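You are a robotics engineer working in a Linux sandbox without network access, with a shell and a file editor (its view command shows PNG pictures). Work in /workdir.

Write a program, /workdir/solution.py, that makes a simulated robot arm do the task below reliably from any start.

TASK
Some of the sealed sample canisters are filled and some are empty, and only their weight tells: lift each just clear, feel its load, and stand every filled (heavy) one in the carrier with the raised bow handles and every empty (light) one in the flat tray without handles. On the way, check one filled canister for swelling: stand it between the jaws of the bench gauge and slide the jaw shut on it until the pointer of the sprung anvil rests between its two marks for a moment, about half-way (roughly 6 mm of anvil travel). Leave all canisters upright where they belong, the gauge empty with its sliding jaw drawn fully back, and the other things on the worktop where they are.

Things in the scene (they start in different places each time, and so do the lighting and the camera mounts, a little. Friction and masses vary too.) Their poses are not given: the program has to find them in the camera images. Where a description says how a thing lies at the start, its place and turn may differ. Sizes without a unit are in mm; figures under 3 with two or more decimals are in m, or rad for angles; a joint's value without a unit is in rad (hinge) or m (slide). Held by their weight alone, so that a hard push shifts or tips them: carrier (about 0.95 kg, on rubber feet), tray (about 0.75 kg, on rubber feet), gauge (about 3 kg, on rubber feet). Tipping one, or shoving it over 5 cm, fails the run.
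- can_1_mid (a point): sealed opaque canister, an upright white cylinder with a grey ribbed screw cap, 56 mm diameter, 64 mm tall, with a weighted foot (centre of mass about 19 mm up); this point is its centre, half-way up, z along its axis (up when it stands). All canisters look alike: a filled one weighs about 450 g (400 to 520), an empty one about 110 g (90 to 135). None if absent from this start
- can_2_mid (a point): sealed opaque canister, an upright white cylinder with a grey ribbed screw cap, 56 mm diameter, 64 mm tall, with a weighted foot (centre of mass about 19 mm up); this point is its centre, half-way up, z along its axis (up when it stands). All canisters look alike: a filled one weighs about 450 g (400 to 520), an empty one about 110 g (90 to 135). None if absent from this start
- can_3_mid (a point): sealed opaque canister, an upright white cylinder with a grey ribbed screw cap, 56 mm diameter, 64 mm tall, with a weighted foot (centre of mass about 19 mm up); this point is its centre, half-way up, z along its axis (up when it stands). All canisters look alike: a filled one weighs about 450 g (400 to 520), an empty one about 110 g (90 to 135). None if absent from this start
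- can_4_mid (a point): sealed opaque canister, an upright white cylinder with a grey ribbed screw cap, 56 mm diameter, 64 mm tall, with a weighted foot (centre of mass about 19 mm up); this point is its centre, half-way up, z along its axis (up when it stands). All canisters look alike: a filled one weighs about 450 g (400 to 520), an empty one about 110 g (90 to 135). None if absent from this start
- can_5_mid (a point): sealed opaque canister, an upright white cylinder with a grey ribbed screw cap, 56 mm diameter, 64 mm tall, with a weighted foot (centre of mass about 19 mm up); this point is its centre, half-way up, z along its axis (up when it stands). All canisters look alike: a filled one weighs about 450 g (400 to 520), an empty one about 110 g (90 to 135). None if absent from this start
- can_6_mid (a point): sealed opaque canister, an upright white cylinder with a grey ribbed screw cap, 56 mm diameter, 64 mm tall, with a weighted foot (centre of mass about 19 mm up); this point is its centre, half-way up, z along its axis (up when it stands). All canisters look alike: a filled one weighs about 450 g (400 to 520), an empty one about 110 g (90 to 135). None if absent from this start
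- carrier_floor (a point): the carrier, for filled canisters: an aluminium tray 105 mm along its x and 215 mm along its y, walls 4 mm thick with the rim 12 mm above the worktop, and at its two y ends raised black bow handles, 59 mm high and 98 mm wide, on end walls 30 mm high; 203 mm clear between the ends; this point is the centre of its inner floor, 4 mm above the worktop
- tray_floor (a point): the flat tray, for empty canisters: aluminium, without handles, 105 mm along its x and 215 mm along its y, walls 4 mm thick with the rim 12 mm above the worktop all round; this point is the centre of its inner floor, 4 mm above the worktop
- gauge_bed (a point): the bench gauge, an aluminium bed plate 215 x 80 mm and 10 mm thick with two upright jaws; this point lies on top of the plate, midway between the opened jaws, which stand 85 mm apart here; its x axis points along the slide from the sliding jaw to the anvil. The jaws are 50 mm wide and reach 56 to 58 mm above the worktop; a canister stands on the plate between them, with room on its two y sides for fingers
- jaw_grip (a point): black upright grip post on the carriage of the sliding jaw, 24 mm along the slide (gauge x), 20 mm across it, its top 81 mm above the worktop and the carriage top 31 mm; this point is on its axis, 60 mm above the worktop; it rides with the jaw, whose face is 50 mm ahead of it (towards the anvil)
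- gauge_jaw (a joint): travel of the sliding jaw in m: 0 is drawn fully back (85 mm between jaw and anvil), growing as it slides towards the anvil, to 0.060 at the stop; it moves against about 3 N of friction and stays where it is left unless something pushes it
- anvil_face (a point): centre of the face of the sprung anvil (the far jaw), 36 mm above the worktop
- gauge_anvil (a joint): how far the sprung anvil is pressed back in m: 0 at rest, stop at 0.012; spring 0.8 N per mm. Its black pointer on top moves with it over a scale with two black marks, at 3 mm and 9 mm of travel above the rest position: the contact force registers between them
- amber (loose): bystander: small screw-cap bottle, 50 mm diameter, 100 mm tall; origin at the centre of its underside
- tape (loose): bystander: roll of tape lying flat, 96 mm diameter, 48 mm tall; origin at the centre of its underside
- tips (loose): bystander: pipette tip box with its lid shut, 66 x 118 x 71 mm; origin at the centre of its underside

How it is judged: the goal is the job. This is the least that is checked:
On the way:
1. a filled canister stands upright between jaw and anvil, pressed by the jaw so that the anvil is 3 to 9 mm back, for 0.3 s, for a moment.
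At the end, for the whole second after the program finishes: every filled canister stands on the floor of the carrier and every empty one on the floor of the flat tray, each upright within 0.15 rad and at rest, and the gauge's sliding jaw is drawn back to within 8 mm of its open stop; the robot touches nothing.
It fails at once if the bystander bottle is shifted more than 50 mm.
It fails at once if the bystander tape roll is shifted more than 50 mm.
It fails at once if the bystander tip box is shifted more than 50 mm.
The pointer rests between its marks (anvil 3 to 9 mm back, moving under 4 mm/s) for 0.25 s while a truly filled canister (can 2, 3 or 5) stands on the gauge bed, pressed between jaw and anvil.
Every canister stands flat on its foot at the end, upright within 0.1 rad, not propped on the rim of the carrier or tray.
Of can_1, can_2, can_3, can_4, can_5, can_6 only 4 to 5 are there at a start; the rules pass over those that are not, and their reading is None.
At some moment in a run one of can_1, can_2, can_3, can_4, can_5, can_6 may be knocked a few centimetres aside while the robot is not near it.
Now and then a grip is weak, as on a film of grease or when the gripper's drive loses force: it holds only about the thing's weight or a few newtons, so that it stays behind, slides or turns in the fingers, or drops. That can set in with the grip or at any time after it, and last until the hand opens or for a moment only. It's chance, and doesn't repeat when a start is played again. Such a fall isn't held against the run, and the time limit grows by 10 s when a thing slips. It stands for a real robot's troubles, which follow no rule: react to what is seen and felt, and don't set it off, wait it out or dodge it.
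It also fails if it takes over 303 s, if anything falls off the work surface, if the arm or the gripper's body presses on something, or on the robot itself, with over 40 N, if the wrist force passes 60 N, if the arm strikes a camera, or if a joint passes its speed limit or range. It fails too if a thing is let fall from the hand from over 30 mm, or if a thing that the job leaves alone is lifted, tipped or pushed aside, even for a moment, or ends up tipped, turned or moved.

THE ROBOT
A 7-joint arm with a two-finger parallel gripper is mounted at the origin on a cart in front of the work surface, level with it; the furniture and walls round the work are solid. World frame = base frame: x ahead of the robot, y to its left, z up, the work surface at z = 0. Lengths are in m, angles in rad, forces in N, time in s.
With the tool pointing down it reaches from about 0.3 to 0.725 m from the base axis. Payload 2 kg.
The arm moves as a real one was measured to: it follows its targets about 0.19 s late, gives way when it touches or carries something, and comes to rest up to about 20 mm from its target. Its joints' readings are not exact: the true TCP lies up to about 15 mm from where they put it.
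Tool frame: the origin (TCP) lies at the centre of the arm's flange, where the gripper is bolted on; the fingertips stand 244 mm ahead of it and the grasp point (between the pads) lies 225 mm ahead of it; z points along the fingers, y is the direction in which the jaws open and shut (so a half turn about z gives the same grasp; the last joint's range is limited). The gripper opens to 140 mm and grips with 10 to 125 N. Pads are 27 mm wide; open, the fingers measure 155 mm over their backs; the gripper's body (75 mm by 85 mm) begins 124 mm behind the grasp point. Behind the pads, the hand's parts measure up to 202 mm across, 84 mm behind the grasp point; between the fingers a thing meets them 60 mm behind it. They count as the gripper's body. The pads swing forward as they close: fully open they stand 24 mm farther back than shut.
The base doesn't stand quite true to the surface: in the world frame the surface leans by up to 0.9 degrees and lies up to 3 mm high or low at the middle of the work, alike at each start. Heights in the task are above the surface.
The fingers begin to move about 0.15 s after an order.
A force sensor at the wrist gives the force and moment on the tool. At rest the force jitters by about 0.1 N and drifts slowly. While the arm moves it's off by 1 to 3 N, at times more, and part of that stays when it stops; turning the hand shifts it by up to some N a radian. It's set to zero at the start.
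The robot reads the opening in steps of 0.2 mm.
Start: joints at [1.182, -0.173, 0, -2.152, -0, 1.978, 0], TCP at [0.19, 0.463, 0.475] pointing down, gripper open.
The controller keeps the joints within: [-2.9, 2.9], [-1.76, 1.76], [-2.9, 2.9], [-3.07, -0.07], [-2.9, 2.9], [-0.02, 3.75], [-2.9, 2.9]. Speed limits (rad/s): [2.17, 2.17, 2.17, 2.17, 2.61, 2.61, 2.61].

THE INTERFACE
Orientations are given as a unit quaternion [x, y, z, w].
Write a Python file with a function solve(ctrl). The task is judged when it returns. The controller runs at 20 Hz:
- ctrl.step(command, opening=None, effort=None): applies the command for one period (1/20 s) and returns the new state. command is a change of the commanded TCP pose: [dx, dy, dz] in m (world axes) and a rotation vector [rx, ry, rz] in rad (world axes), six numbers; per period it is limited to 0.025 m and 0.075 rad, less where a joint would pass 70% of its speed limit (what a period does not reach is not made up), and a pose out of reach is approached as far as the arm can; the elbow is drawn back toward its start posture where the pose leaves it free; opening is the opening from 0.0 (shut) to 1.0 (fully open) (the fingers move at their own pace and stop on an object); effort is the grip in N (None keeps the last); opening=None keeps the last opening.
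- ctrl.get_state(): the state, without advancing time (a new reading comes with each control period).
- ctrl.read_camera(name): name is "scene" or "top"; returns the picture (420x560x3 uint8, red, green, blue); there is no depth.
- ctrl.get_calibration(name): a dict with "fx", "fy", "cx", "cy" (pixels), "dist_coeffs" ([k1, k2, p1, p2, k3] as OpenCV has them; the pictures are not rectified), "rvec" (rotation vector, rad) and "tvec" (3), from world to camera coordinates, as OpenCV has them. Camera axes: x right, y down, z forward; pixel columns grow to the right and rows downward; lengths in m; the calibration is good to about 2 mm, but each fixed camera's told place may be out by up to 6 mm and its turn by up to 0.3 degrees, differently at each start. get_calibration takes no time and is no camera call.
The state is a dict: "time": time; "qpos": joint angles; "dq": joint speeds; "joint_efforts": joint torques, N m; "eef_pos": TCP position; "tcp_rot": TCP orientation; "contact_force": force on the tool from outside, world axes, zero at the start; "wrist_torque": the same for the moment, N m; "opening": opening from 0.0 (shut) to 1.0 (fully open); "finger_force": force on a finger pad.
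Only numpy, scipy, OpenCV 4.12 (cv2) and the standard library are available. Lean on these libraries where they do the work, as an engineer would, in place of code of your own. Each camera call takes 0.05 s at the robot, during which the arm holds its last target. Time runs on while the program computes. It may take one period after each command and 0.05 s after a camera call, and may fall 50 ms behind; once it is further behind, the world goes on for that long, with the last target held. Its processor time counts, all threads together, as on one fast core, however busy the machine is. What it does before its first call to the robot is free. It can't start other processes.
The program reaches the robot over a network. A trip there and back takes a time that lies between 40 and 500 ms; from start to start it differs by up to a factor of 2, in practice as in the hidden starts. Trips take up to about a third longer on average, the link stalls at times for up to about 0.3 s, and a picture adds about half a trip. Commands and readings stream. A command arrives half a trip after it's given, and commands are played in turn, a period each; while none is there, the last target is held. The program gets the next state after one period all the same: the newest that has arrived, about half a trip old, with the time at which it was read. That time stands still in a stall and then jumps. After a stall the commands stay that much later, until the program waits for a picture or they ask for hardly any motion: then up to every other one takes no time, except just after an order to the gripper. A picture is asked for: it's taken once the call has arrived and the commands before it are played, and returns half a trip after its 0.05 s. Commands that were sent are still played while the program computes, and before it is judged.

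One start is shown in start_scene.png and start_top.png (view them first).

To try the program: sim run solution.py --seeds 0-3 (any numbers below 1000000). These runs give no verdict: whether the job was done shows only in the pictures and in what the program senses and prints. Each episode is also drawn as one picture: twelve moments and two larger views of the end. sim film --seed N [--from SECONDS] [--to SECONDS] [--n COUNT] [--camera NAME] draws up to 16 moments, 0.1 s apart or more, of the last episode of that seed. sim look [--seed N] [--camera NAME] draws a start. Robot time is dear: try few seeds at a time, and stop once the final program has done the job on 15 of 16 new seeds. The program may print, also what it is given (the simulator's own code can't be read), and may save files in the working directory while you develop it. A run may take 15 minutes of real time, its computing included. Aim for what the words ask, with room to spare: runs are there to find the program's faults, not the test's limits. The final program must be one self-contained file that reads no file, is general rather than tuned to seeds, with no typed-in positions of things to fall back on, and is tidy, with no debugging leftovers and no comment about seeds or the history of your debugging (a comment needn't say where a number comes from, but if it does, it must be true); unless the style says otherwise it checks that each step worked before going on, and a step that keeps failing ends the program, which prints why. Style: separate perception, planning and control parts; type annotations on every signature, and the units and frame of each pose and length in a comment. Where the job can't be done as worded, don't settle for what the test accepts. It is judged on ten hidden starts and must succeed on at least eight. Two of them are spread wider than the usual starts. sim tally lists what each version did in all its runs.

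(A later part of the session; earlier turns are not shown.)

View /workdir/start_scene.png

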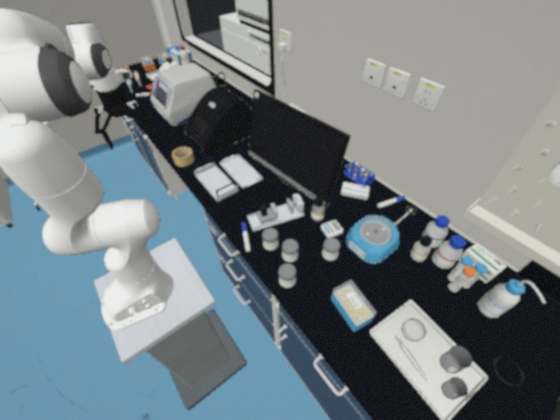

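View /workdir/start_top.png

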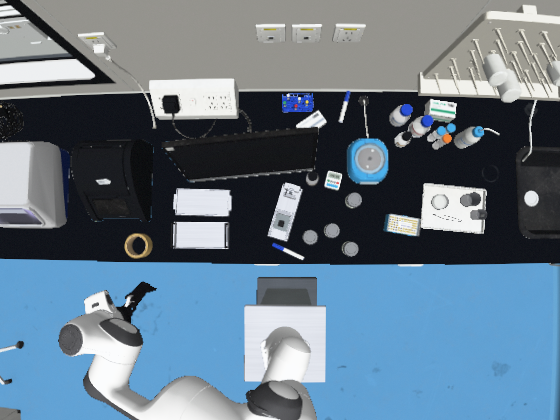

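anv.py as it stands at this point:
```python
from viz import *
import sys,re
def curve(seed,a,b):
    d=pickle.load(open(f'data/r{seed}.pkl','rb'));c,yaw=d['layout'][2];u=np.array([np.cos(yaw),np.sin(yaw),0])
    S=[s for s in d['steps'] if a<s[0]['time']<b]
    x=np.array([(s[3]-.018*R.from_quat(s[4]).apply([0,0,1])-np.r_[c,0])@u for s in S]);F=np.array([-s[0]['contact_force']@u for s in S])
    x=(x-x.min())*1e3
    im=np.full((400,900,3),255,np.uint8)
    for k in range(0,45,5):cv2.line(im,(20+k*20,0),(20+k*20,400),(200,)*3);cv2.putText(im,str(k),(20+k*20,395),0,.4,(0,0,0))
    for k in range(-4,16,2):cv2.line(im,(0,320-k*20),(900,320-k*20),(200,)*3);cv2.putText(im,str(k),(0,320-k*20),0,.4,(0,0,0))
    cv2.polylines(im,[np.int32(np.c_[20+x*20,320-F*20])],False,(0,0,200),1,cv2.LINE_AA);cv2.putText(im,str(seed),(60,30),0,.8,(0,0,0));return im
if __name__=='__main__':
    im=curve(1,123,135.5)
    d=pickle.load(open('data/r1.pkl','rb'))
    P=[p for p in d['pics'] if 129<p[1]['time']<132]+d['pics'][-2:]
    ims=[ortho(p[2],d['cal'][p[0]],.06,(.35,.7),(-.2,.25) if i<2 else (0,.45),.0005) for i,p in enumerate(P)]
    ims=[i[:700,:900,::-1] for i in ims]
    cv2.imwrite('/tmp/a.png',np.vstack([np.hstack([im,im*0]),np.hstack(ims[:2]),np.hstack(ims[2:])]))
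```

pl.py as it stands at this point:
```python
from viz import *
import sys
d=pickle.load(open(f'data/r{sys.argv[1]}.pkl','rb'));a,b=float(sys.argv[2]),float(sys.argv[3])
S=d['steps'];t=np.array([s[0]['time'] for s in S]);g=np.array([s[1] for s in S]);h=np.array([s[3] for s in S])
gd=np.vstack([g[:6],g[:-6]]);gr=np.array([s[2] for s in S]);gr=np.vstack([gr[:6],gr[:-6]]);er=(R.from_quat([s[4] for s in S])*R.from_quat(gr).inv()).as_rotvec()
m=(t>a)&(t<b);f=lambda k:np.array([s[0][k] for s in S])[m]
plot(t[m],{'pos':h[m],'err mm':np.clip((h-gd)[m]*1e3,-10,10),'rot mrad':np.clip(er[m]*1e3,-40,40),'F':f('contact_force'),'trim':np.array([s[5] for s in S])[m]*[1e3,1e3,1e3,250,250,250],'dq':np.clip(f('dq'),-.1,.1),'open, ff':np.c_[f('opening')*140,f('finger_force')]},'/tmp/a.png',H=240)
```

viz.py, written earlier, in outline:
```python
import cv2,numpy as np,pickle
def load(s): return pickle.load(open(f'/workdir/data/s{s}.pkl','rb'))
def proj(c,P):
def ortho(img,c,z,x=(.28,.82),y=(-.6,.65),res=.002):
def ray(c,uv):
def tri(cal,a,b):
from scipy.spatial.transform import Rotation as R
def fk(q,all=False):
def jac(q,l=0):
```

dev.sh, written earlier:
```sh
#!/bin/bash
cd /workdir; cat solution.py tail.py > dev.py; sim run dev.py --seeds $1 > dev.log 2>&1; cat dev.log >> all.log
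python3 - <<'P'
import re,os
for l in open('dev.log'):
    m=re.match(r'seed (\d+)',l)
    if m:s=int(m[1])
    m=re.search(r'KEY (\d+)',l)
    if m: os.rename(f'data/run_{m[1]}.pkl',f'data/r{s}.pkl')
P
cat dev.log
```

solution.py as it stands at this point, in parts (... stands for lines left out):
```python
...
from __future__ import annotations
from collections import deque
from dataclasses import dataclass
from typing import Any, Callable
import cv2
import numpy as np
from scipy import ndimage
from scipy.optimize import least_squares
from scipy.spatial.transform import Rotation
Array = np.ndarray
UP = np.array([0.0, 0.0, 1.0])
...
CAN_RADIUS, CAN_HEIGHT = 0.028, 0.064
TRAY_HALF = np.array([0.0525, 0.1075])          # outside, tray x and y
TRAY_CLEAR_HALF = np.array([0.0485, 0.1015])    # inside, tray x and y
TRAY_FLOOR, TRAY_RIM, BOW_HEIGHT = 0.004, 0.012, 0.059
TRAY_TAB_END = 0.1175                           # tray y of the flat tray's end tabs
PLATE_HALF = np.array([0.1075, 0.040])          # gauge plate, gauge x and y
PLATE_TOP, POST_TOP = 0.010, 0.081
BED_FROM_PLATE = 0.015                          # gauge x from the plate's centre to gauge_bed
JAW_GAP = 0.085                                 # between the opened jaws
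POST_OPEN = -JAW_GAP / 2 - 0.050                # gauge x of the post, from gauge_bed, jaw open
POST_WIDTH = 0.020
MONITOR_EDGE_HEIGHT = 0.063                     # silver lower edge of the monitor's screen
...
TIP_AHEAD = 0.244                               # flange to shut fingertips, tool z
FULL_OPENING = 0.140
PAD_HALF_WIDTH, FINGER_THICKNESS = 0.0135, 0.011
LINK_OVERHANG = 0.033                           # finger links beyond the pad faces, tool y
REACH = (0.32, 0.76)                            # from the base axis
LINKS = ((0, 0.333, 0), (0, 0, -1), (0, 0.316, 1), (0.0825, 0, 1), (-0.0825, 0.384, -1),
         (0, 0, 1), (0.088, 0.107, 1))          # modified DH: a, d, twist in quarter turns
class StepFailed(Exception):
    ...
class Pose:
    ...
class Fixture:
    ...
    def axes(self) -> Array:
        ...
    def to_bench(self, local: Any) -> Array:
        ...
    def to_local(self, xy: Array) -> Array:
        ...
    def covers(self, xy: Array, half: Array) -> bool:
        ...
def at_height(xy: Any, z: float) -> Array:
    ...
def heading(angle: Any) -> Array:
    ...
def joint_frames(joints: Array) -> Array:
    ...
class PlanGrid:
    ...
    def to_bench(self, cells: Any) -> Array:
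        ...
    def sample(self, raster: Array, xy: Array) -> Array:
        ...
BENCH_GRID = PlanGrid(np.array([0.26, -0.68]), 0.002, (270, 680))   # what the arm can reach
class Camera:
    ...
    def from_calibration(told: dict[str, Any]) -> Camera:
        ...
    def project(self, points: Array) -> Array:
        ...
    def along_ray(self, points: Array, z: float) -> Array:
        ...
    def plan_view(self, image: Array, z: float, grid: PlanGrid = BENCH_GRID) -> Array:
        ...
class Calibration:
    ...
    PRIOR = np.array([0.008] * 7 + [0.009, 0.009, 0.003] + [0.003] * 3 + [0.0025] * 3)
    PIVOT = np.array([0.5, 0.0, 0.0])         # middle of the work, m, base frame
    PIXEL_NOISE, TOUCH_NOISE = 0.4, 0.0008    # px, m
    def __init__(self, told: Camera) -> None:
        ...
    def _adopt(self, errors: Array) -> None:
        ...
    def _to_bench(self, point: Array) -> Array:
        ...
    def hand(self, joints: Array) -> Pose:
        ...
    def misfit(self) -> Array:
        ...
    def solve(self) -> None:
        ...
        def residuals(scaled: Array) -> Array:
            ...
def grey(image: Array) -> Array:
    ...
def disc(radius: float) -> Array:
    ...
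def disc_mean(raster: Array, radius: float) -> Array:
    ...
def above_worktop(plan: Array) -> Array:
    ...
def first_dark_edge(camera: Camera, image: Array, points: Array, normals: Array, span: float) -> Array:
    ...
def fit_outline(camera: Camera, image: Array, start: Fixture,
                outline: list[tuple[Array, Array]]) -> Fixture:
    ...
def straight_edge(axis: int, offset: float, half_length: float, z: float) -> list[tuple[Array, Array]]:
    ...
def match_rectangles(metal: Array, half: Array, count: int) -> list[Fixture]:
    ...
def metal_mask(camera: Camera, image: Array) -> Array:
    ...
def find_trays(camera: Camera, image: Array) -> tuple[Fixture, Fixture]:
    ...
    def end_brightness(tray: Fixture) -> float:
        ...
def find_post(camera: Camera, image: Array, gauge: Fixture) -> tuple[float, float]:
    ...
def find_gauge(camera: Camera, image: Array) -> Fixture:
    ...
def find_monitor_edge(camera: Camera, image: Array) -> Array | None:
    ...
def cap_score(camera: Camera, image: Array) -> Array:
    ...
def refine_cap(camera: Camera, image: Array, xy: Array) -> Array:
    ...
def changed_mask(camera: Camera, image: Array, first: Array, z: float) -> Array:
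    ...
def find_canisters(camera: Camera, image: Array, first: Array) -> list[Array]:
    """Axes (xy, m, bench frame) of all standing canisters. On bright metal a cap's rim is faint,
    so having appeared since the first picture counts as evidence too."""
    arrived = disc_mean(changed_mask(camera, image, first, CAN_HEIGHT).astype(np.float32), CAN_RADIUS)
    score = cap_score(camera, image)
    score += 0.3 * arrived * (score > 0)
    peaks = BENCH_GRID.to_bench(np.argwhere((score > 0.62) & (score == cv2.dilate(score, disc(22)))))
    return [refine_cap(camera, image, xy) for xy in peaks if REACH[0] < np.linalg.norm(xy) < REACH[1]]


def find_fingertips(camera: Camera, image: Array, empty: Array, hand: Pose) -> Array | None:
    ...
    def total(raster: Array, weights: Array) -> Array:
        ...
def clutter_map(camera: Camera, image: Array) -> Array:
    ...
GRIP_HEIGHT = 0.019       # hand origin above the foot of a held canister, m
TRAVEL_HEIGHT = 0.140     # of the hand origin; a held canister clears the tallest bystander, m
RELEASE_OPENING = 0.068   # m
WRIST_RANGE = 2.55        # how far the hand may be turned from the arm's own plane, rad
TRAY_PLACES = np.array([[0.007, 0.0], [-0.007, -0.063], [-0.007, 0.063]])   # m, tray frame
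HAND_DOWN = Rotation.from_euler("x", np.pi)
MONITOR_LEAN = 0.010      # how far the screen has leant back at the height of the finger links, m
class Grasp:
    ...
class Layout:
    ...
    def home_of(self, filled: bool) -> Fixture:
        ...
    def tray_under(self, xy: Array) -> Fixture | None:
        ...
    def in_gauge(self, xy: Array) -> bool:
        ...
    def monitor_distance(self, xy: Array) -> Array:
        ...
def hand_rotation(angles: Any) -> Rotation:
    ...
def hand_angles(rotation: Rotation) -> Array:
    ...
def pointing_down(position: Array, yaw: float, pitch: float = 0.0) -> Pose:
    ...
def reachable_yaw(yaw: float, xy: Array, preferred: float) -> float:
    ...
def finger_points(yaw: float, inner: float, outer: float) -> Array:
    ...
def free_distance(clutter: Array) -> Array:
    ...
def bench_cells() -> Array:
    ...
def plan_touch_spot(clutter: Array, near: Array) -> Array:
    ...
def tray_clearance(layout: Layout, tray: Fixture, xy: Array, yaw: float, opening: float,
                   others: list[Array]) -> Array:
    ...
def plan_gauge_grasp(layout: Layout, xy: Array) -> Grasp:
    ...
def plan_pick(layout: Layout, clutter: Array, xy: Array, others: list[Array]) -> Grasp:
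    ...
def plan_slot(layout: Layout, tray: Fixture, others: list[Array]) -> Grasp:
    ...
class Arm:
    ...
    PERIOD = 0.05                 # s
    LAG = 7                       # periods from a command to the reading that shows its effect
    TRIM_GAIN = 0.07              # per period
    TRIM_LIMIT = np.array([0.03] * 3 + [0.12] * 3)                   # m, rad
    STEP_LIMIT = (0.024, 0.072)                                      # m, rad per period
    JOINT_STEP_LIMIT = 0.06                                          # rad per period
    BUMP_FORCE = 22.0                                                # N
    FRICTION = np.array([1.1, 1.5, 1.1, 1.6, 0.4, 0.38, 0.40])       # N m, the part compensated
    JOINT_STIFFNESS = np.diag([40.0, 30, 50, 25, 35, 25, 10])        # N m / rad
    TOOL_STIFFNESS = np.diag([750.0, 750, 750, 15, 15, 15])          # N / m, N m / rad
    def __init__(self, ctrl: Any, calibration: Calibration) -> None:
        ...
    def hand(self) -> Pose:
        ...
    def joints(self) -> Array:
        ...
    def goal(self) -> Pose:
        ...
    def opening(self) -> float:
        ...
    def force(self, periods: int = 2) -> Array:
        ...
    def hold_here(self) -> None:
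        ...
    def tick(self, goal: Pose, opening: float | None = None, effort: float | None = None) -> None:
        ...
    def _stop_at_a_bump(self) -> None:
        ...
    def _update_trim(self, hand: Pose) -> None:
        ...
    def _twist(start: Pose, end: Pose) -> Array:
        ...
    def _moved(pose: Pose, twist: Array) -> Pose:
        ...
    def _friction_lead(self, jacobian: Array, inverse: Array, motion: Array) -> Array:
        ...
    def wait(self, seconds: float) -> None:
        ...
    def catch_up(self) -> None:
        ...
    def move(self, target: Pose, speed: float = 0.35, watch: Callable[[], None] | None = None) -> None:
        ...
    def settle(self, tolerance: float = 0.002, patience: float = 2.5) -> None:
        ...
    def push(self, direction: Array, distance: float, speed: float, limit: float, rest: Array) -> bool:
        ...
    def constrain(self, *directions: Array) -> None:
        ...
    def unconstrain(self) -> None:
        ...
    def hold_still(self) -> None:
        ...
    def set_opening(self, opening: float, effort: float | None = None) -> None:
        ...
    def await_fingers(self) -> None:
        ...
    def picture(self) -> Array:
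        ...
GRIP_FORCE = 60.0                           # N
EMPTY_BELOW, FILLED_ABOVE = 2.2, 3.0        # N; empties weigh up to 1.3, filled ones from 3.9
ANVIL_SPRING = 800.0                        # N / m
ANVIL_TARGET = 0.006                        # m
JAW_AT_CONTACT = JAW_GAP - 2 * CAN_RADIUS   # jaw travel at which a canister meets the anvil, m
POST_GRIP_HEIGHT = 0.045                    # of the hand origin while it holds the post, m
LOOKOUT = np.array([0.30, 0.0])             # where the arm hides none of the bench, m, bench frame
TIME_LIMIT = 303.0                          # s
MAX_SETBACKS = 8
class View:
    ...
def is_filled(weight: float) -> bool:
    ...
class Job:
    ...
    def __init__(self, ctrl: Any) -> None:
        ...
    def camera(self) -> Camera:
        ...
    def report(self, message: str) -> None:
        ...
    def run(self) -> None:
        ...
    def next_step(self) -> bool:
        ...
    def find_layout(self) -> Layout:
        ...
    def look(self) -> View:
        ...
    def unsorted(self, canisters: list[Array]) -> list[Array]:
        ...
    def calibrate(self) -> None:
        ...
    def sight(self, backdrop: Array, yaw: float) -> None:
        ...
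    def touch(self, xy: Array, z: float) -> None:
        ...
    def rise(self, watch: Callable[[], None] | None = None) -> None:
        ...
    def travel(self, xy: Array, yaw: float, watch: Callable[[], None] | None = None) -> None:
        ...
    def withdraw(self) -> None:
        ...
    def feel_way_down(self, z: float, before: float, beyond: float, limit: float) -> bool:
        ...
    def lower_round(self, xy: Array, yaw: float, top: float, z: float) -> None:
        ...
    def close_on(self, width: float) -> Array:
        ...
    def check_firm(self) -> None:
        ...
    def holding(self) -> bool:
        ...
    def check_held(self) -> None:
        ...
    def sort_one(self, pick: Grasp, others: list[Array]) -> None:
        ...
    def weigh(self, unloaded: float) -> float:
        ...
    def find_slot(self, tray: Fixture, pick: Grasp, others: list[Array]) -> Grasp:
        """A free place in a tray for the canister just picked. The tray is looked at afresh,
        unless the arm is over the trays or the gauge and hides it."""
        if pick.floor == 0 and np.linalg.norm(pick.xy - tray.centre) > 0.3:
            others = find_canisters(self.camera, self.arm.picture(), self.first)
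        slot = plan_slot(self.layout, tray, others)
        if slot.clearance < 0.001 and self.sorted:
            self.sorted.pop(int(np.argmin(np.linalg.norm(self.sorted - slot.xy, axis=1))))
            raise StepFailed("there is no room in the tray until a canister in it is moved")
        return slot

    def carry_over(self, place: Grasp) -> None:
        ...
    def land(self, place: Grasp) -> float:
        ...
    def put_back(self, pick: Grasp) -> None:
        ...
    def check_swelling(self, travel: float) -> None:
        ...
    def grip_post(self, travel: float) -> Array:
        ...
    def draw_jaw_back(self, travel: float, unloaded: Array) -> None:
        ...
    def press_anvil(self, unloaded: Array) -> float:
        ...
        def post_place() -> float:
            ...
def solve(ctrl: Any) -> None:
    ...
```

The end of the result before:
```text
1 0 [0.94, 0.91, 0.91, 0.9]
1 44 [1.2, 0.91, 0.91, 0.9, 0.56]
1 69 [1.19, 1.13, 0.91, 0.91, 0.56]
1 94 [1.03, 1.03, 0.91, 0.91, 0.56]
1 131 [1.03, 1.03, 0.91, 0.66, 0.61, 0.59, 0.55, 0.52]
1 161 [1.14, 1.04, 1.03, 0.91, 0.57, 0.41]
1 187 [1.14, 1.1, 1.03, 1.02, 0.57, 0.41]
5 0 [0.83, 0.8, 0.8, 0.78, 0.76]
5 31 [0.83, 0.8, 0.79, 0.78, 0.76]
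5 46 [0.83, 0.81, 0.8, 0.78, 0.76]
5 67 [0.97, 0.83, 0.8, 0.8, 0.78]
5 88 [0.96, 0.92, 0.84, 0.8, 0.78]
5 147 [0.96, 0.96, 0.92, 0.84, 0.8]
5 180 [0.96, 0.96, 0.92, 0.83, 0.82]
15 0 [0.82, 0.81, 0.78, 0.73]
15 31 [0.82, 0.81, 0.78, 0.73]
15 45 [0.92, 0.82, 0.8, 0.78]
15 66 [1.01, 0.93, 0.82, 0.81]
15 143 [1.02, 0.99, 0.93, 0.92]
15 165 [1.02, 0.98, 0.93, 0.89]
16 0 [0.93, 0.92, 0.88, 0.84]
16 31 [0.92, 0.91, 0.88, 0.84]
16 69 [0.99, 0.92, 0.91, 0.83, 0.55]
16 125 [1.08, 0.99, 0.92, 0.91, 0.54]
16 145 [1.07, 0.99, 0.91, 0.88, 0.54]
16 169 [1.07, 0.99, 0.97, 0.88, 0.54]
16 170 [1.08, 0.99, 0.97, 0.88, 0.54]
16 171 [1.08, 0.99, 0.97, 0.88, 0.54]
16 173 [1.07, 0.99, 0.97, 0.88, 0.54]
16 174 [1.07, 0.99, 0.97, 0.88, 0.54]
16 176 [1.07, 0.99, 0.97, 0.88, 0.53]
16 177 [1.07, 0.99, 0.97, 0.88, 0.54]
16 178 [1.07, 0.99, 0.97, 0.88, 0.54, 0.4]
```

```bash
cd /workdir; python3 - <<'E'
s=open('solution.py').read()
s=s.replace("score += 0.3 * arrived","score += 0.2 * arrived").replace("(score > 0.62)","(score > 0.6)")
s=s.replace('''            others = find_canisters(self.camera, self.arm.picture(), self.first)
''','''            fresh = find_canisters(self.camera, self.arm.picture(), self.first)
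            others = max(fresh, others, key=lambda seen: sum(tray.covers(xy, TRAY_HALF) for xy in seen))
''')
open('solution.py','w').write(s)
E
sed -i 's/sc+=.3/sc+=.2/' tc.py; time ./dev.sh 5,16,0,22 | cut -c1-170
```

```text
seed 5: ran (227.7 s, 3.41 s of it while the program computed)
  peaks (forces smoothed over 0.04 s; joint_speed as a share of its limit): {'wrist_N': 11.81, 'joint_speed': 0.57}
  printed:
      31.2 s  calibrated; 5 canisters
    errors [ 2.7  6.5  2.8 -6.7  1.6 -6.9 -0.  -4.  -1.6 -2.3  0.1 -0.5  0.2 -0.7 -0.1 -0.1]
    misfit 5 [ 0.1 -0.4 -0.1  0.5  0.3  0.  -0.6 -0.1  0.5  0.   0.2  0. ]
      33.1 look n=5 jaw=15.7 placed-err=[] [[382, -294], [434, -379], [448, -86], [469, -301], [552, -131]]
      43.1 s  jaw stop at [-0.09347463 -0.00095962]
      48.0 look n=5 jaw=-0.5 placed-err=[] [[382, -294], [434, -379], [448, -86], [469, -301], [552, -131]]
      53.6 s  gripped [-0.3 -1.   0.3] yaw -0.77 clear 0.030
      57.6 s  weights 1.17 0.84
      64.1 s  landed [ 1.1  0.2 -0.7] clear 0.0145 yaw -1.61 xy [0.422  0.2683]
      64.8 s  released 1.20
      66.3 s  1.0 N: stood in the flat tray
      67.9 look n=5 jaw=-0.4 placed-err=[[12.2, -34.2]] [[382, -294], [434, 234], [434, -379], [448, -86], [469, -301]]
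      74.2 s  gripped [0.4 0.4 1.1] yaw -0.77 clear 0.156
      77.6 s  weights 1.27 1.31
      83.5 s  landed [0.6 1.1 1.3] clear 0.0145 yaw -1.61 xy [0.422  0.2683]
      84.2 s  released 1.30
      85.7 s  1.3 N: stood in the flat tray
      87.3 look n=5 jaw=-0.5 placed-err=[[1.6, 4.0]] [[382, -294], [424, 272], [434, -379], [448, -86], [469, -301]]
      94.1 s  gripped [0.7 0.7 0.9] yaw -0.66 clear 0.030
      97.4 s  weights 1.20 0.75
     104.8 s  landed [1.1 0.4 1.6] clear 0.0115 yaw -1.61 xy [0.4054 0.207 ]
     105.5 s  released 1.31
     107.0 s  1.0 N: stood in the flat tray
     108.4 look n=5 jaw=-0.5 placed-err=[[1.3, 0.6]] [[407, 208], [424, 272], [434, -379], [448, -86], [469, -301]]
     114.3 s  gripped [-0.6  1.5 -2. ] yaw -1.50 clear 0.029
     117.6 s  weights 4.70 4.47
     124.3 s  landed [ 0.7 -0.4 -0.4] clear 0.0145 yaw 0.23 xy [0.5562 0.0573]
     125.0 s  released 4.32
     126.4 s  4.6 N: stood in the gauge
     132.7 s  jaw stop at [-0.09241809 -0.00056356]
     138.9 s  travel 0.0350 4.50
     138.9 s  anvil pressed back 4.5 mm, by its force
     142.7 s  jaw stop at [-0.09252459 -0.00056178]
     147.8 look n=5 jaw=-0.5 placed-err=[[0.0, 0.0], ('gauge', [13.2, 2.1])] [[407, 208], [424, 272], [448, -86], [469, -301], [568, 62]]
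     155.1 s  setback: the grip is weak
     160.7 look n=5 jaw=-0.4 placed-err=[[-0.0, -0.0], ('gauge', [13.2, 2.7])] [[407, 208], [423, 272], [448, -86], [469, -301], [568, 63]]
     168.0 s  gripped [ 2.2 -0.6  1.6] yaw 0.23 clear 0.015
     171.1 s  weights 4.85 4.68
     178.0 s  landed [1.1 0.1 2.1] clear 0.0145 yaw -1.61 xy [0.5462 0.2622]
     178.7 s  released 4.38
     180.2 s  4.8 N: stood in the carrier
     182.0 look n=5 jaw=-0.4 placed-err=[[1.4, 3.8]] [[407, 208], [424, 272], [448, -86], [469, -301], [548, 266]]
     188.6 s  gripped [ 1.6 -1.8  2. ] yaw -0.77 clear 0.089
     191.8 s  weights 4.85 4.85
     200.3 s  landed [0.9 0.6 3.3] clear 0.0115 yaw -1.61 xy [0.53   0.2007]
     201.0 s  released 4.79
     202.4 s  4.8 N: stood in the carrier
     204.4 look n=5 jaw=-0.4 placed-err=[[0.1, -0.0]] [[407, 208], [423, 272], [448, -86], [530, 201], [548, 266]]
     210.5 s  gripped [ 2.1 -0.2  2.5] yaw -0.77 clear 0.027
     213.8 s  weights 4.66 4.28
     221.3 s  landed [0.5 0.4 4.8] clear 0.0071 yaw -1.61 xy [0.5305 0.3268]
     222.4 s  released 4.60
     223.8 s  4.5 N: stood in the carrier
     225.8 look n=5 jaw=-0.4 placed-err=[[1.2, 6.0]] [[407, 208], [424, 272], [530, 201], [532, 333], [552, 264]]
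     225.8 s  done
    KEY 1799226983778616779
seed 16: ran (178.57 s, 2.39 s of it while the program computed)
  peaks (forces smoothed over 0.04 s; joint_speed as a share of its limit): {'wrist_N': 12.2, 'joint_speed': 0.69}
  printed:
      33.2 s  calibrated; 4 canisters
    errors [ 1.   7.8  2.2 -7.3  1.5 -2.1  0.  -2.5 -0.4 -2.8  2.6  1.6 -0.5  1.3 -2.3 -0.5]
    misfit 5 [ 0.6  0.3 -0.1 -0.3 -0.4 -1.  -0.5 -0.1  0.2  0.6  0.2  0.1]
      35.6 look n=4 jaw=32.3 placed-err=[] [[427, -166], [434, -262], [447, -357], [542, -457]]
      46.6 s  jaw stop at [-0.09242994 -0.0010293 ]
      51.1 look n=4 jaw=-1.3 placed-err=[] [[427, -166], [435, -262], [447, -357], [542, -457]]
      57.3 s  gripped [1.6 0.5 0.6] yaw -1.08 clear 0.032
      60.6 s  weights 0.83 0.69
      68.2 s  landed [0.4 0.3 3.7] clear 0.0111 yaw 0.55 xy [0.5934 0.3093]
      68.9 s  released 1.10
      70.3 s  0.8 N: stood in the flat tray
      73.8 look n=4 jaw=-1.3 placed-err=[[-0.1, 3.4]] [[427, -166], [434, -262], [542, -457], [593, 313]]
      79.7 s  gripped [ 2.6 -0.8  2.6] yaw -0.87 clear 0.028
      83.3 s  weights 3.96 4.15
      88.5 s  landed [ 1.5 -0.2  4.4] clear 0.0145 yaw 0.01 xy [ 0.5363 -0.0463]
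      89.2 s  released 4.09
      90.5 s  4.1 N: stood in the gauge
      96.8 s  jaw stop at [-0.09037725 -0.00117726]
     102.7 s  travel 0.0349 3.93
     102.7 s  anvil pressed back 3.8 mm, by its force
     106.4 s  jaw stop at [-0.09048448 -0.00113788]
     110.9 look n=4 jaw=-1.3 placed-err=[[-0.0, 0.0], ('gauge', [15.0, 2.6])] [[434, -262], [542, -457], [551, -43], [593, 313]]
     118.5 s  gripped [-0.2 -0.2  0.1] yaw 0.01 clear 0.015
     121.7 s  weights 4.00 3.76
     128.3 s  landed [0.9 0.7 0.5] clear 0.0145 yaw -1.52 xy [0.4712 0.307 ]
     129.0 s  released 4.06
     130.5 s  3.9 N: stood in the carrier
     132.3 look n=4 jaw=-1.3 placed-err=[[-0.4, 3.8]] [[435, -262], [471, 311], [542, -457], [593, 313]]
     138.3 s  gripped [ 2.5 -0.7  2.2] yaw -0.77 clear 0.039
     142.3 s  weights 4.16 3.78
     148.8 s  landed [1.5 0.7 3.9] clear 0.0113 yaw -1.52 xy [0.4601 0.2444]
     149.5 s  released 4.36
     150.9 s  4.0 N: stood in the carrier
     152.5 look n=4 jaw=-1.3 placed-err=[[0.1, 1.3]] [[460, 246], [471, 311], [542, -457], [593, 313]]
     159.1 s  gripped [ 1.7 -0.7  0.7] yaw -0.98 clear 0.021
     162.4 s  weights 0.88 0.87
     170.6 s  landed [0.7 0.4 1.3] clear 0.0105 yaw 0.90 xy [0.5833 0.247 ]
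     171.3 s  released 1.36
     172.8 s  0.9 N: stood in the flat tray
     176.8 look n=4 jaw=-1.3 placed-err=[[1.0, 3.1]] [[460, 245], [471, 311], [584, 250], [594, 313]]
     176.8 s  done
    KEY 1799226895538206834
seed 0: ran (195.42 s, 2.82 s of it while the program computed)
  peaks (forces smoothed over 0.04 s; joint_speed as a share of its limit): {'wrist_N': 10.5, 'joint_speed': 0.64}
  printed:
      32.9 s  calibrated; 4 canisters
    errors [ 3.6  6.3  2.  -6.6  2.1 -1.9 -0.  -3.2 -2.3 -2.6 -0.8 -0.2  0.1 -0.3  0.7 -0.3]
    misfit 5 [ 0.3 -0.1  0.   0.4 -0.4 -0.9 -0.   0.4  0.1  0.3  0.2  0. ]
      35.5 look n=4 jaw=7.8 placed-err=[] [[372, -332], [460, -168], [522, -471], [536, -275]]
      43.2 s  jaw stop at [-0.0909309  -0.00130276]
      47.5 look n=4 jaw=-0.3 placed-err=[] [[372, -332], [453, -461], [460, -168], [536, -275]]
      53.1 s  gripped [-0.  -0.8  0.4] yaw -0.77 clear 0.065
      56.3 s  weights 3.99 4.32
      61.5 s  landed [ 1.  -0.3  2.1] clear 0.0145 yaw -0.31 xy [ 0.5453 -0.0114]
      62.2 s  released 5.23
      63.6 s  4.2 N: stood in the gauge
      70.2 s  jaw stop at [-0.09049107 -0.00142358]
      76.4 s  travel 0.0349 3.79
      76.4 s  anvil pressed back 5.0 mm, by its force
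      80.6 s  jaw stop at [-0.09072169 -0.00133509]
      84.7 look n=4 jaw=-0.2 placed-err=[('gauge', [17.0, 2.5])] [[372, -332], [453, -461], [536, -275], [562, -14]]
      92.1 s  gripped [ 1.9 -0.7  1.8] yaw -0.31 clear 0.015
      95.7 s  weights 5.10 4.89
     102.8 s  landed [0.6 0.4 2. ] clear 0.0145 yaw -1.55 xy [0.5149 0.2245]
     103.5 s  released 4.61
     104.9 s  5.0 N: stood in the carrier
     106.6 look n=4 jaw=-0.2 placed-err=[[1.0, 4.3]] [[372, -332], [453, -461], [516, 229], [536, -275]]
     112.9 s  gripped [ 3.  -0.6  2.4] yaw -0.77 clear 0.035
     116.2 s  weights 1.04 1.35
     123.3 s  landed [1.4 0.6 3.7] clear 0.0145 yaw -1.55 xy [0.3905 0.2435]
     124.0 s  released 1.12
     125.5 s  1.2 N: stood in the flat tray
     127.0 look n=4 jaw=-0.2 placed-err=[[2.5, -0.0]] [[393, 244], [453, -461], [516, 229], [536, -275]]
     134.8 s  setback: the grip is weak
     140.4 look n=4 jaw=-0.2 placed-err=[[0.0, 0.1]] [[393, 244], [453, -461], [516, 229], [535, -272]]
     146.4 s  gripped [ 1.1 -0.5  1.7] yaw -1.82 clear 0.026
     149.6 s  weights 1.04 1.34
     156.8 s  landed [ 0.8 -0.   0.4] clear 0.0095 yaw -1.55 xy [0.3778 0.1793]
     157.5 s  released 1.43
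     159.0 s  1.2 N: stood in the flat tray
     160.4 look n=4 jaw=-0.2 placed-err=[[2.4, -3.9]] [[380, 175], [393, 243], [453, -461], [516, 229]]
     167.1 s  setback: the grip is weak
     172.1 look n=4 jaw=-0.2 placed-err=[[0.0, 0.1]] [[380, 175], [393, 244], [452, -460], [516, 229]]
     178.6 s  gripped [ 1.2 -1.2  1.3] yaw -2.02 clear 0.026
     181.9 s  weights 1.07 1.09
     189.7 s  landed [0.8 0.1 1. ] clear 0.0095 yaw -1.55 xy [0.3753 0.3073]
     190.4 s  released 1.84
     191.8 s  1.1 N: stood in the flat tray
     193.5 look n=4 jaw=-0.2 placed-err=[[2.2, -2.4]] [[377, 305], [380, 175], [393, 244], [516, 229]]
     193.5 s  done
    KEY 1799226920908989921
seed 22: ran (184.44 s, 2.54 s of it while the program computed)
  peaks (forces smoothed over 0.04 s; joint_speed as a share of its limit): {'wrist_N': 11.7, 'joint_speed': 0.6}
  printed:
      30.8 s  calibrated; 4 canisters
    errors [ 2.3  9.4  2.2 -6.1  3.3 -3.3 -0.  -5.5 -0.6 -1.3  1.2  1.3 -0.6  1.3 -1.2 -0.6]
    misfit 5 [ 0.2  0.1 -0.1  0.2 -0.3 -1.2  0.5 -0.3 -0.5  0.9  0.2 -0. ]
      32.8 look n=4 jaw=34.4 placed-err=[] [[363, -212], [381, -453], [452, -274], [456, -184]]
      42.0 s  jaw stop at [-0.09107907 -0.0009762 ]
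      46.1 look n=4 jaw=-0.2 placed-err=[] [[363, -212], [381, -453], [452, -274], [456, -184]]
      53.2 s  gripped [ 2.4 -3.   1.2] yaw -0.35 clear 0.026
      56.5 s  weights 2.52 5.26
      58.7 s  landed [ 0.3 -0.6 24.3] clear 0.0261 yaw -0.35 xy [ 0.3806 -0.4534]
      58.7 s  setback: a load of 2.5 N fits neither a filled nor an empty canister
      62.9 look n=4 jaw=-0.2 placed-err=[] [[363, -212], [382, -451], [452, -274], [456, -184]]
      69.5 s  gripped [ 2.4 -1.1  3.3] yaw -0.56 clear 0.026
      73.0 s  weights 1.10 1.42
      79.4 s  landed [1.1 0.6 3.9] clear 0.0145 yaw -1.60 xy [0.4369 0.2702]
      80.1 s  released 0.54
      81.5 s  1.3 N: stood in the flat tray
      83.1 look n=4 jaw=-0.2 placed-err=[[1.2, 4.6]] [[382, -451], [438, 275], [452, -274], [456, -184]]
      89.1 s  gripped [1.5 0.6 0.9] yaw -1.82 clear 0.029
      92.3 s  weights 1.08 1.01
      98.3 s  landed [0.8 0.1 0.2] clear 0.0115 yaw -1.60 xy [0.4213 0.2085]
      99.4 s  released 1.33
     100.9 s  1.0 N: stood in the flat tray
     102.4 look n=4 jaw=-0.2 placed-err=[[0.7, -0.3]] [[382, -451], [422, 208], [438, 275], [452, -274]]
     108.3 s  gripped [1.8 1.8 1. ] yaw -0.77 clear 0.065
     111.6 s  weights 1.11 1.37
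     118.6 s  landed [ 0.9 -0.1 -0.5] clear 0.0065 yaw -1.60 xy [0.4185 0.3347]
     119.3 s  released 1.54
     120.7 s  1.2 N: stood in the flat tray
     122.9 look n=4 jaw=-0.2 placed-err=[[0.6, 4.7]] [[382, -451], [422, 208], [419, 339], [440, 273]]
     129.8 s  gripped [-0.  -0.1  0.5] yaw -0.35 clear 0.025
     133.2 s  weights 5.09 5.26
     139.2 s  landed [ 0.6 -0.3  1.2] clear 0.0145 yaw -0.49 xy [ 0.5038 -0.1005]
     139.9 s  released 4.59
     141.3 s  5.2 N: stood in the gauge
     148.0 s  jaw stop at [-0.09108661 -0.00094964]
     154.1 s  travel 0.0349 4.20
     154.1 s  anvil pressed back 4.5 mm, by its force
     158.0 s  jaw stop at [-0.09118655 -0.00087984]
     161.7 look n=4 jaw=-0.2 placed-err=[[-0.0, 0.0], ('gauge', [14.7, 2.7])] [[422, 208], [419, 339], [440, 273], [518, -105]]
     168.0 s  gripped [ 1.6 -0.9  1. ] yaw -0.49 clear 0.015
     171.2 s  weights 5.24 4.88
     178.2 s  landed [0.2 0.1 1.4] clear 0.0145 yaw -1.56 xy [0.5578 0.2995]
     178.9 s  released 4.54
     180.4 s  5.1 N: stood in the carrier
     182.7 look n=4 jaw=-0.2 placed-err=[[0.2, 4.2]] [[422, 208], [419, 339], [440, 273], [558, 304]]
     182.7 s  done
    KEY 1799226917512032771
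seed 0 drawn, picture: /workdir/pics/film_36_0.png
seed 5 drawn, picture: /workdir/pics/film_36_5.png
seed 16 drawn, picture: /workdir/pics/film_36_16.png
seed 22 drawn, picture: /workdir/pics/film_36_22.png
4 run

real	4m57.218s
user	0m0.043s
sys	0m0.031s
```

```bash
cd /workdir; cat > an2.py <<'E'
from anv import *
ims=[curve(*a) for a in((5,132,143),(16,96,106.5),(0,69.5,80.6),(22,147.5,158))]
cv2.imwrite('/tmp/b.png',np.vstack([np.hstack(ims[:2]),np.hstack(ims[2:])]))
E
python3 an2.py; python3 pl.py 16 95 108
cat > res.py <<'E'
from viz import *
import solution as S,sys
np.set_printoptions(linewidth=200,suppress=True,precision=1)
def events(seed):
    d=pickle.load(open(f'data/r{seed}.pkl','rb'));c=S.Calibration(S.Camera.from_calibration(d['cal']['top']));c._adopt(d['errors'][:16]);cam=c.camera
    P=[(p[1]['time'],p[2].astype(np.float32)) for p in d['pics'] if p[0]=='top' and (p[1]['time']<.3 or np.hypot(*p[1]['eef_pos'][:2])<.36 and abs(p[1]['eef_pos'][1])<.06)];first=P[0][1]
    st=d['steps'];held=np.array([s[0]['finger_force']>10 and s[0]['opening']>.35 for s in st]);a=np.where(np.diff(held*1)>0)[0];b=np.where(np.diff(held*1)<0)[0];out=[]
    for i,j in zip(a,b):
        if st[j][0]['time']-st[i][0]['time']<8: continue
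        k,p=st[i+6],st[j-1]
        b4=[im for t,im in P if t<k[0]['time']][-1];af=[im for t,im in P if t>p[0]['time']][0]
        near=lambda im,h:min(S.find_canisters(cam,im,first),key=lambda x:np.linalg.norm(x-h[:2]))
        out.append((k[0],p[0],near(b4,k[3]),near(af,p[3]),k,p))
    return d,c,out
if __name__=='__main__':
  for seed in map(int,sys.argv[1:]):
    d,c,out=events(seed)
    print(seed,'sight q3',[round(q[2],2) for q,_ in d['obs'][0]])
    for ks,ps,c0,c1,k,p in out:
        f=lambda s,cc:(cc-(s[3]-R.from_quat(s[4]).apply([0,0,.02]))[:2])*1e3
        yk,yp=[S.hand_angles(R.from_quat(s[4]))[0] for s in(k,p)];r0,r1=f(k,c0),f(p,c1)
        print(' pick',c0*1e3,'yaw %.2f'%yk,'inhand %.1f'%(r0@S.heading(yk)),'| place',c1*1e3,'yaw %.2f'%yp,'r',r1,'corr',r1-(r0@S.heading(yk))*S.heading(yp),'q3 %.2f %.2f'%(ks['qpos'][2],ps['qpos'][2]))
E
python3 res.py 5 16 0 22
```

View /tmp/b.png

View /tmp/a.png

```text
5 sight q3 [np.float64(0.36), np.float64(0.39), np.float64(0.19), np.float64(-0.58), np.float64(-1.36)]
 pick [ 552.1 -130.9] yaw -0.77 inhand -0.5 | place [434.2 234.2] yaw -1.61 r [ 10.6 -34.8] corr [ 10.6 -35.3] q3 -0.04 0.09
 pick [434.2 234.2] yaw -0.77 inhand -0.0 | place [423.5 272.4] yaw -1.62 r [0.6 2.7] corr [0.6 2.7] q3 -0.04 0.02
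 pick [ 381.5 -293.7] yaw -0.66 inhand 0.0 | place [406.7 207.6] yaw -1.61 r [-0.2  0. ] corr [-0.2  0. ] q3 -0.19 0.16
 pick [ 433.7 -379.1] yaw -1.50 inhand 1.5 | place [568.5  62.4] yaw 0.24 r [11.6  5.4] corr [10.2  5.1] q3 -0.15 0.07
 pick [568.4  62.9] yaw 0.23 inhand -2.0 | place [547.6 266. ] yaw -1.61 r [0.3 3.7] corr [0.3 1.8] q3 -0.03 0.02
 pick [ 468.6 -301. ] yaw -0.77 inhand -2.2 | place [530.  200.7] yaw -1.61 r [-0.8 -0.7] corr [-0.8 -2.9] q3 -0.14 0.07
 pick [448.2 -86.4] yaw -0.77 inhand -1.5 | place [531.7 332.7] yaw -1.61 r [0.6 5.3] corr [0.5 3.8] q3 -0.11 0.06
16 sight q3 [np.float64(0.66), np.float64(1.26), np.float64(-0.44), np.float64(-0.72), np.float64(-1.92)]
 pick [ 447.4 -356.8] yaw -1.08 inhand -0.3 | place [593.4 312.7] yaw 0.55 r [-0.7  3. ] corr [-0.4  3.1] q3 -0.07 0.07
 pick [ 427.2 -166.1] yaw -0.87 inhand -2.2 | place [551.3 -43.5] yaw 0.01 r [13.6  3. ] corr [15.8  3. ] q3 -0.11 0.03
 pick [551.3 -43.5] yaw 0.01 inhand 0.3 | place [470.8 310.8] yaw -1.52 r [-1.5  2.9] corr [-1.5  3.2] q3 -0.02 0.06
 pick [ 434.7 -261.7] yaw -0.77 inhand -2.1 | place [460.3 245.7] yaw -1.52 r [-1.6  0.5] corr [-1.5 -1.6] q3 -0.17 0.13
 pick [ 541.6 -457.2] yaw -0.98 inhand -1.6 | place [584.4 250.1] yaw 0.90 r [0.3 2.7] corr [1.3 4. ] q3 -0.09 0.06
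0 sight q3 [np.float64(0.3), np.float64(0.23), np.float64(-0.3), np.float64(-0.76), np.float64(-1.93)]
 pick [ 460.2 -167.7] yaw -0.77 inhand -0.5 | place [562.3 -14.1] yaw -0.31 r [15.7 -2.5] corr [16.2 -2.7] q3 -0.08 0.04
 pick [562.3 -14.1] yaw -0.31 inhand -1.9 | place [515.9 228.8] yaw -1.55 r [-0.2  3.6] corr [-0.2  1.7] q3 -0.02 0.03
 pick [ 371.9 -332.2] yaw -0.77 inhand -2.2 | place [393.  243.5] yaw -1.55 r [ 0.4 -0.9] corr [ 0.5 -3.2] q3 -0.17 0.17
 pick [ 534.7 -271.6] yaw -1.81 inhand -0.1 | place [380.2 175.4] yaw -1.55 r [ 0.5 -4.3] corr [ 0.5 -4.5] q3 0.01 0.10
 pick [ 451.6 -459.7] yaw -2.02 inhand -0.6 | place [377.5 304.9] yaw -1.55 r [ 0.6 -3.2] corr [ 0.6 -3.7] q3 -0.06 0.15
22 sight q3 [np.float64(0.28), np.float64(0.41), np.float64(-0.65), np.float64(-0.76), np.float64(-1.52)]
 pick [ 362.7 -212.4] yaw -0.56 inhand -2.2 | place [438.1 274.8] yaw -1.59 r [-0.6  3.4] corr [-0.7  1.2] q3 -0.06 0.16
 pick [ 456.1 -184.3] yaw -1.82 inhand 0.5 | place [422.1 208.2] yaw -1.60 r [-1.1 -0.9] corr [-1.1 -0.4] q3 -0.11 0.10
 pick [ 451.9 -273.9] yaw -0.77 inhand -0.2 | place [419.1 339.4] yaw -1.59 r [-0.8  4.5] corr [-0.8  4.2] q3 -0.16 0.13
 pick [ 382.3 -451. ] yaw -0.35 inhand -0.0 | place [ 518.  -105.1] yaw -0.49 r [13.  -4.3] corr [13.  -4.3] q3 -0.18 0.07
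 pick [ 518.  -105.1] yaw -0.49 inhand -1.7 | place [558.  303.8] yaw -1.56 r [-0.4  3.7] corr [-0.4  2. ] q3 -0.03 0.04
```

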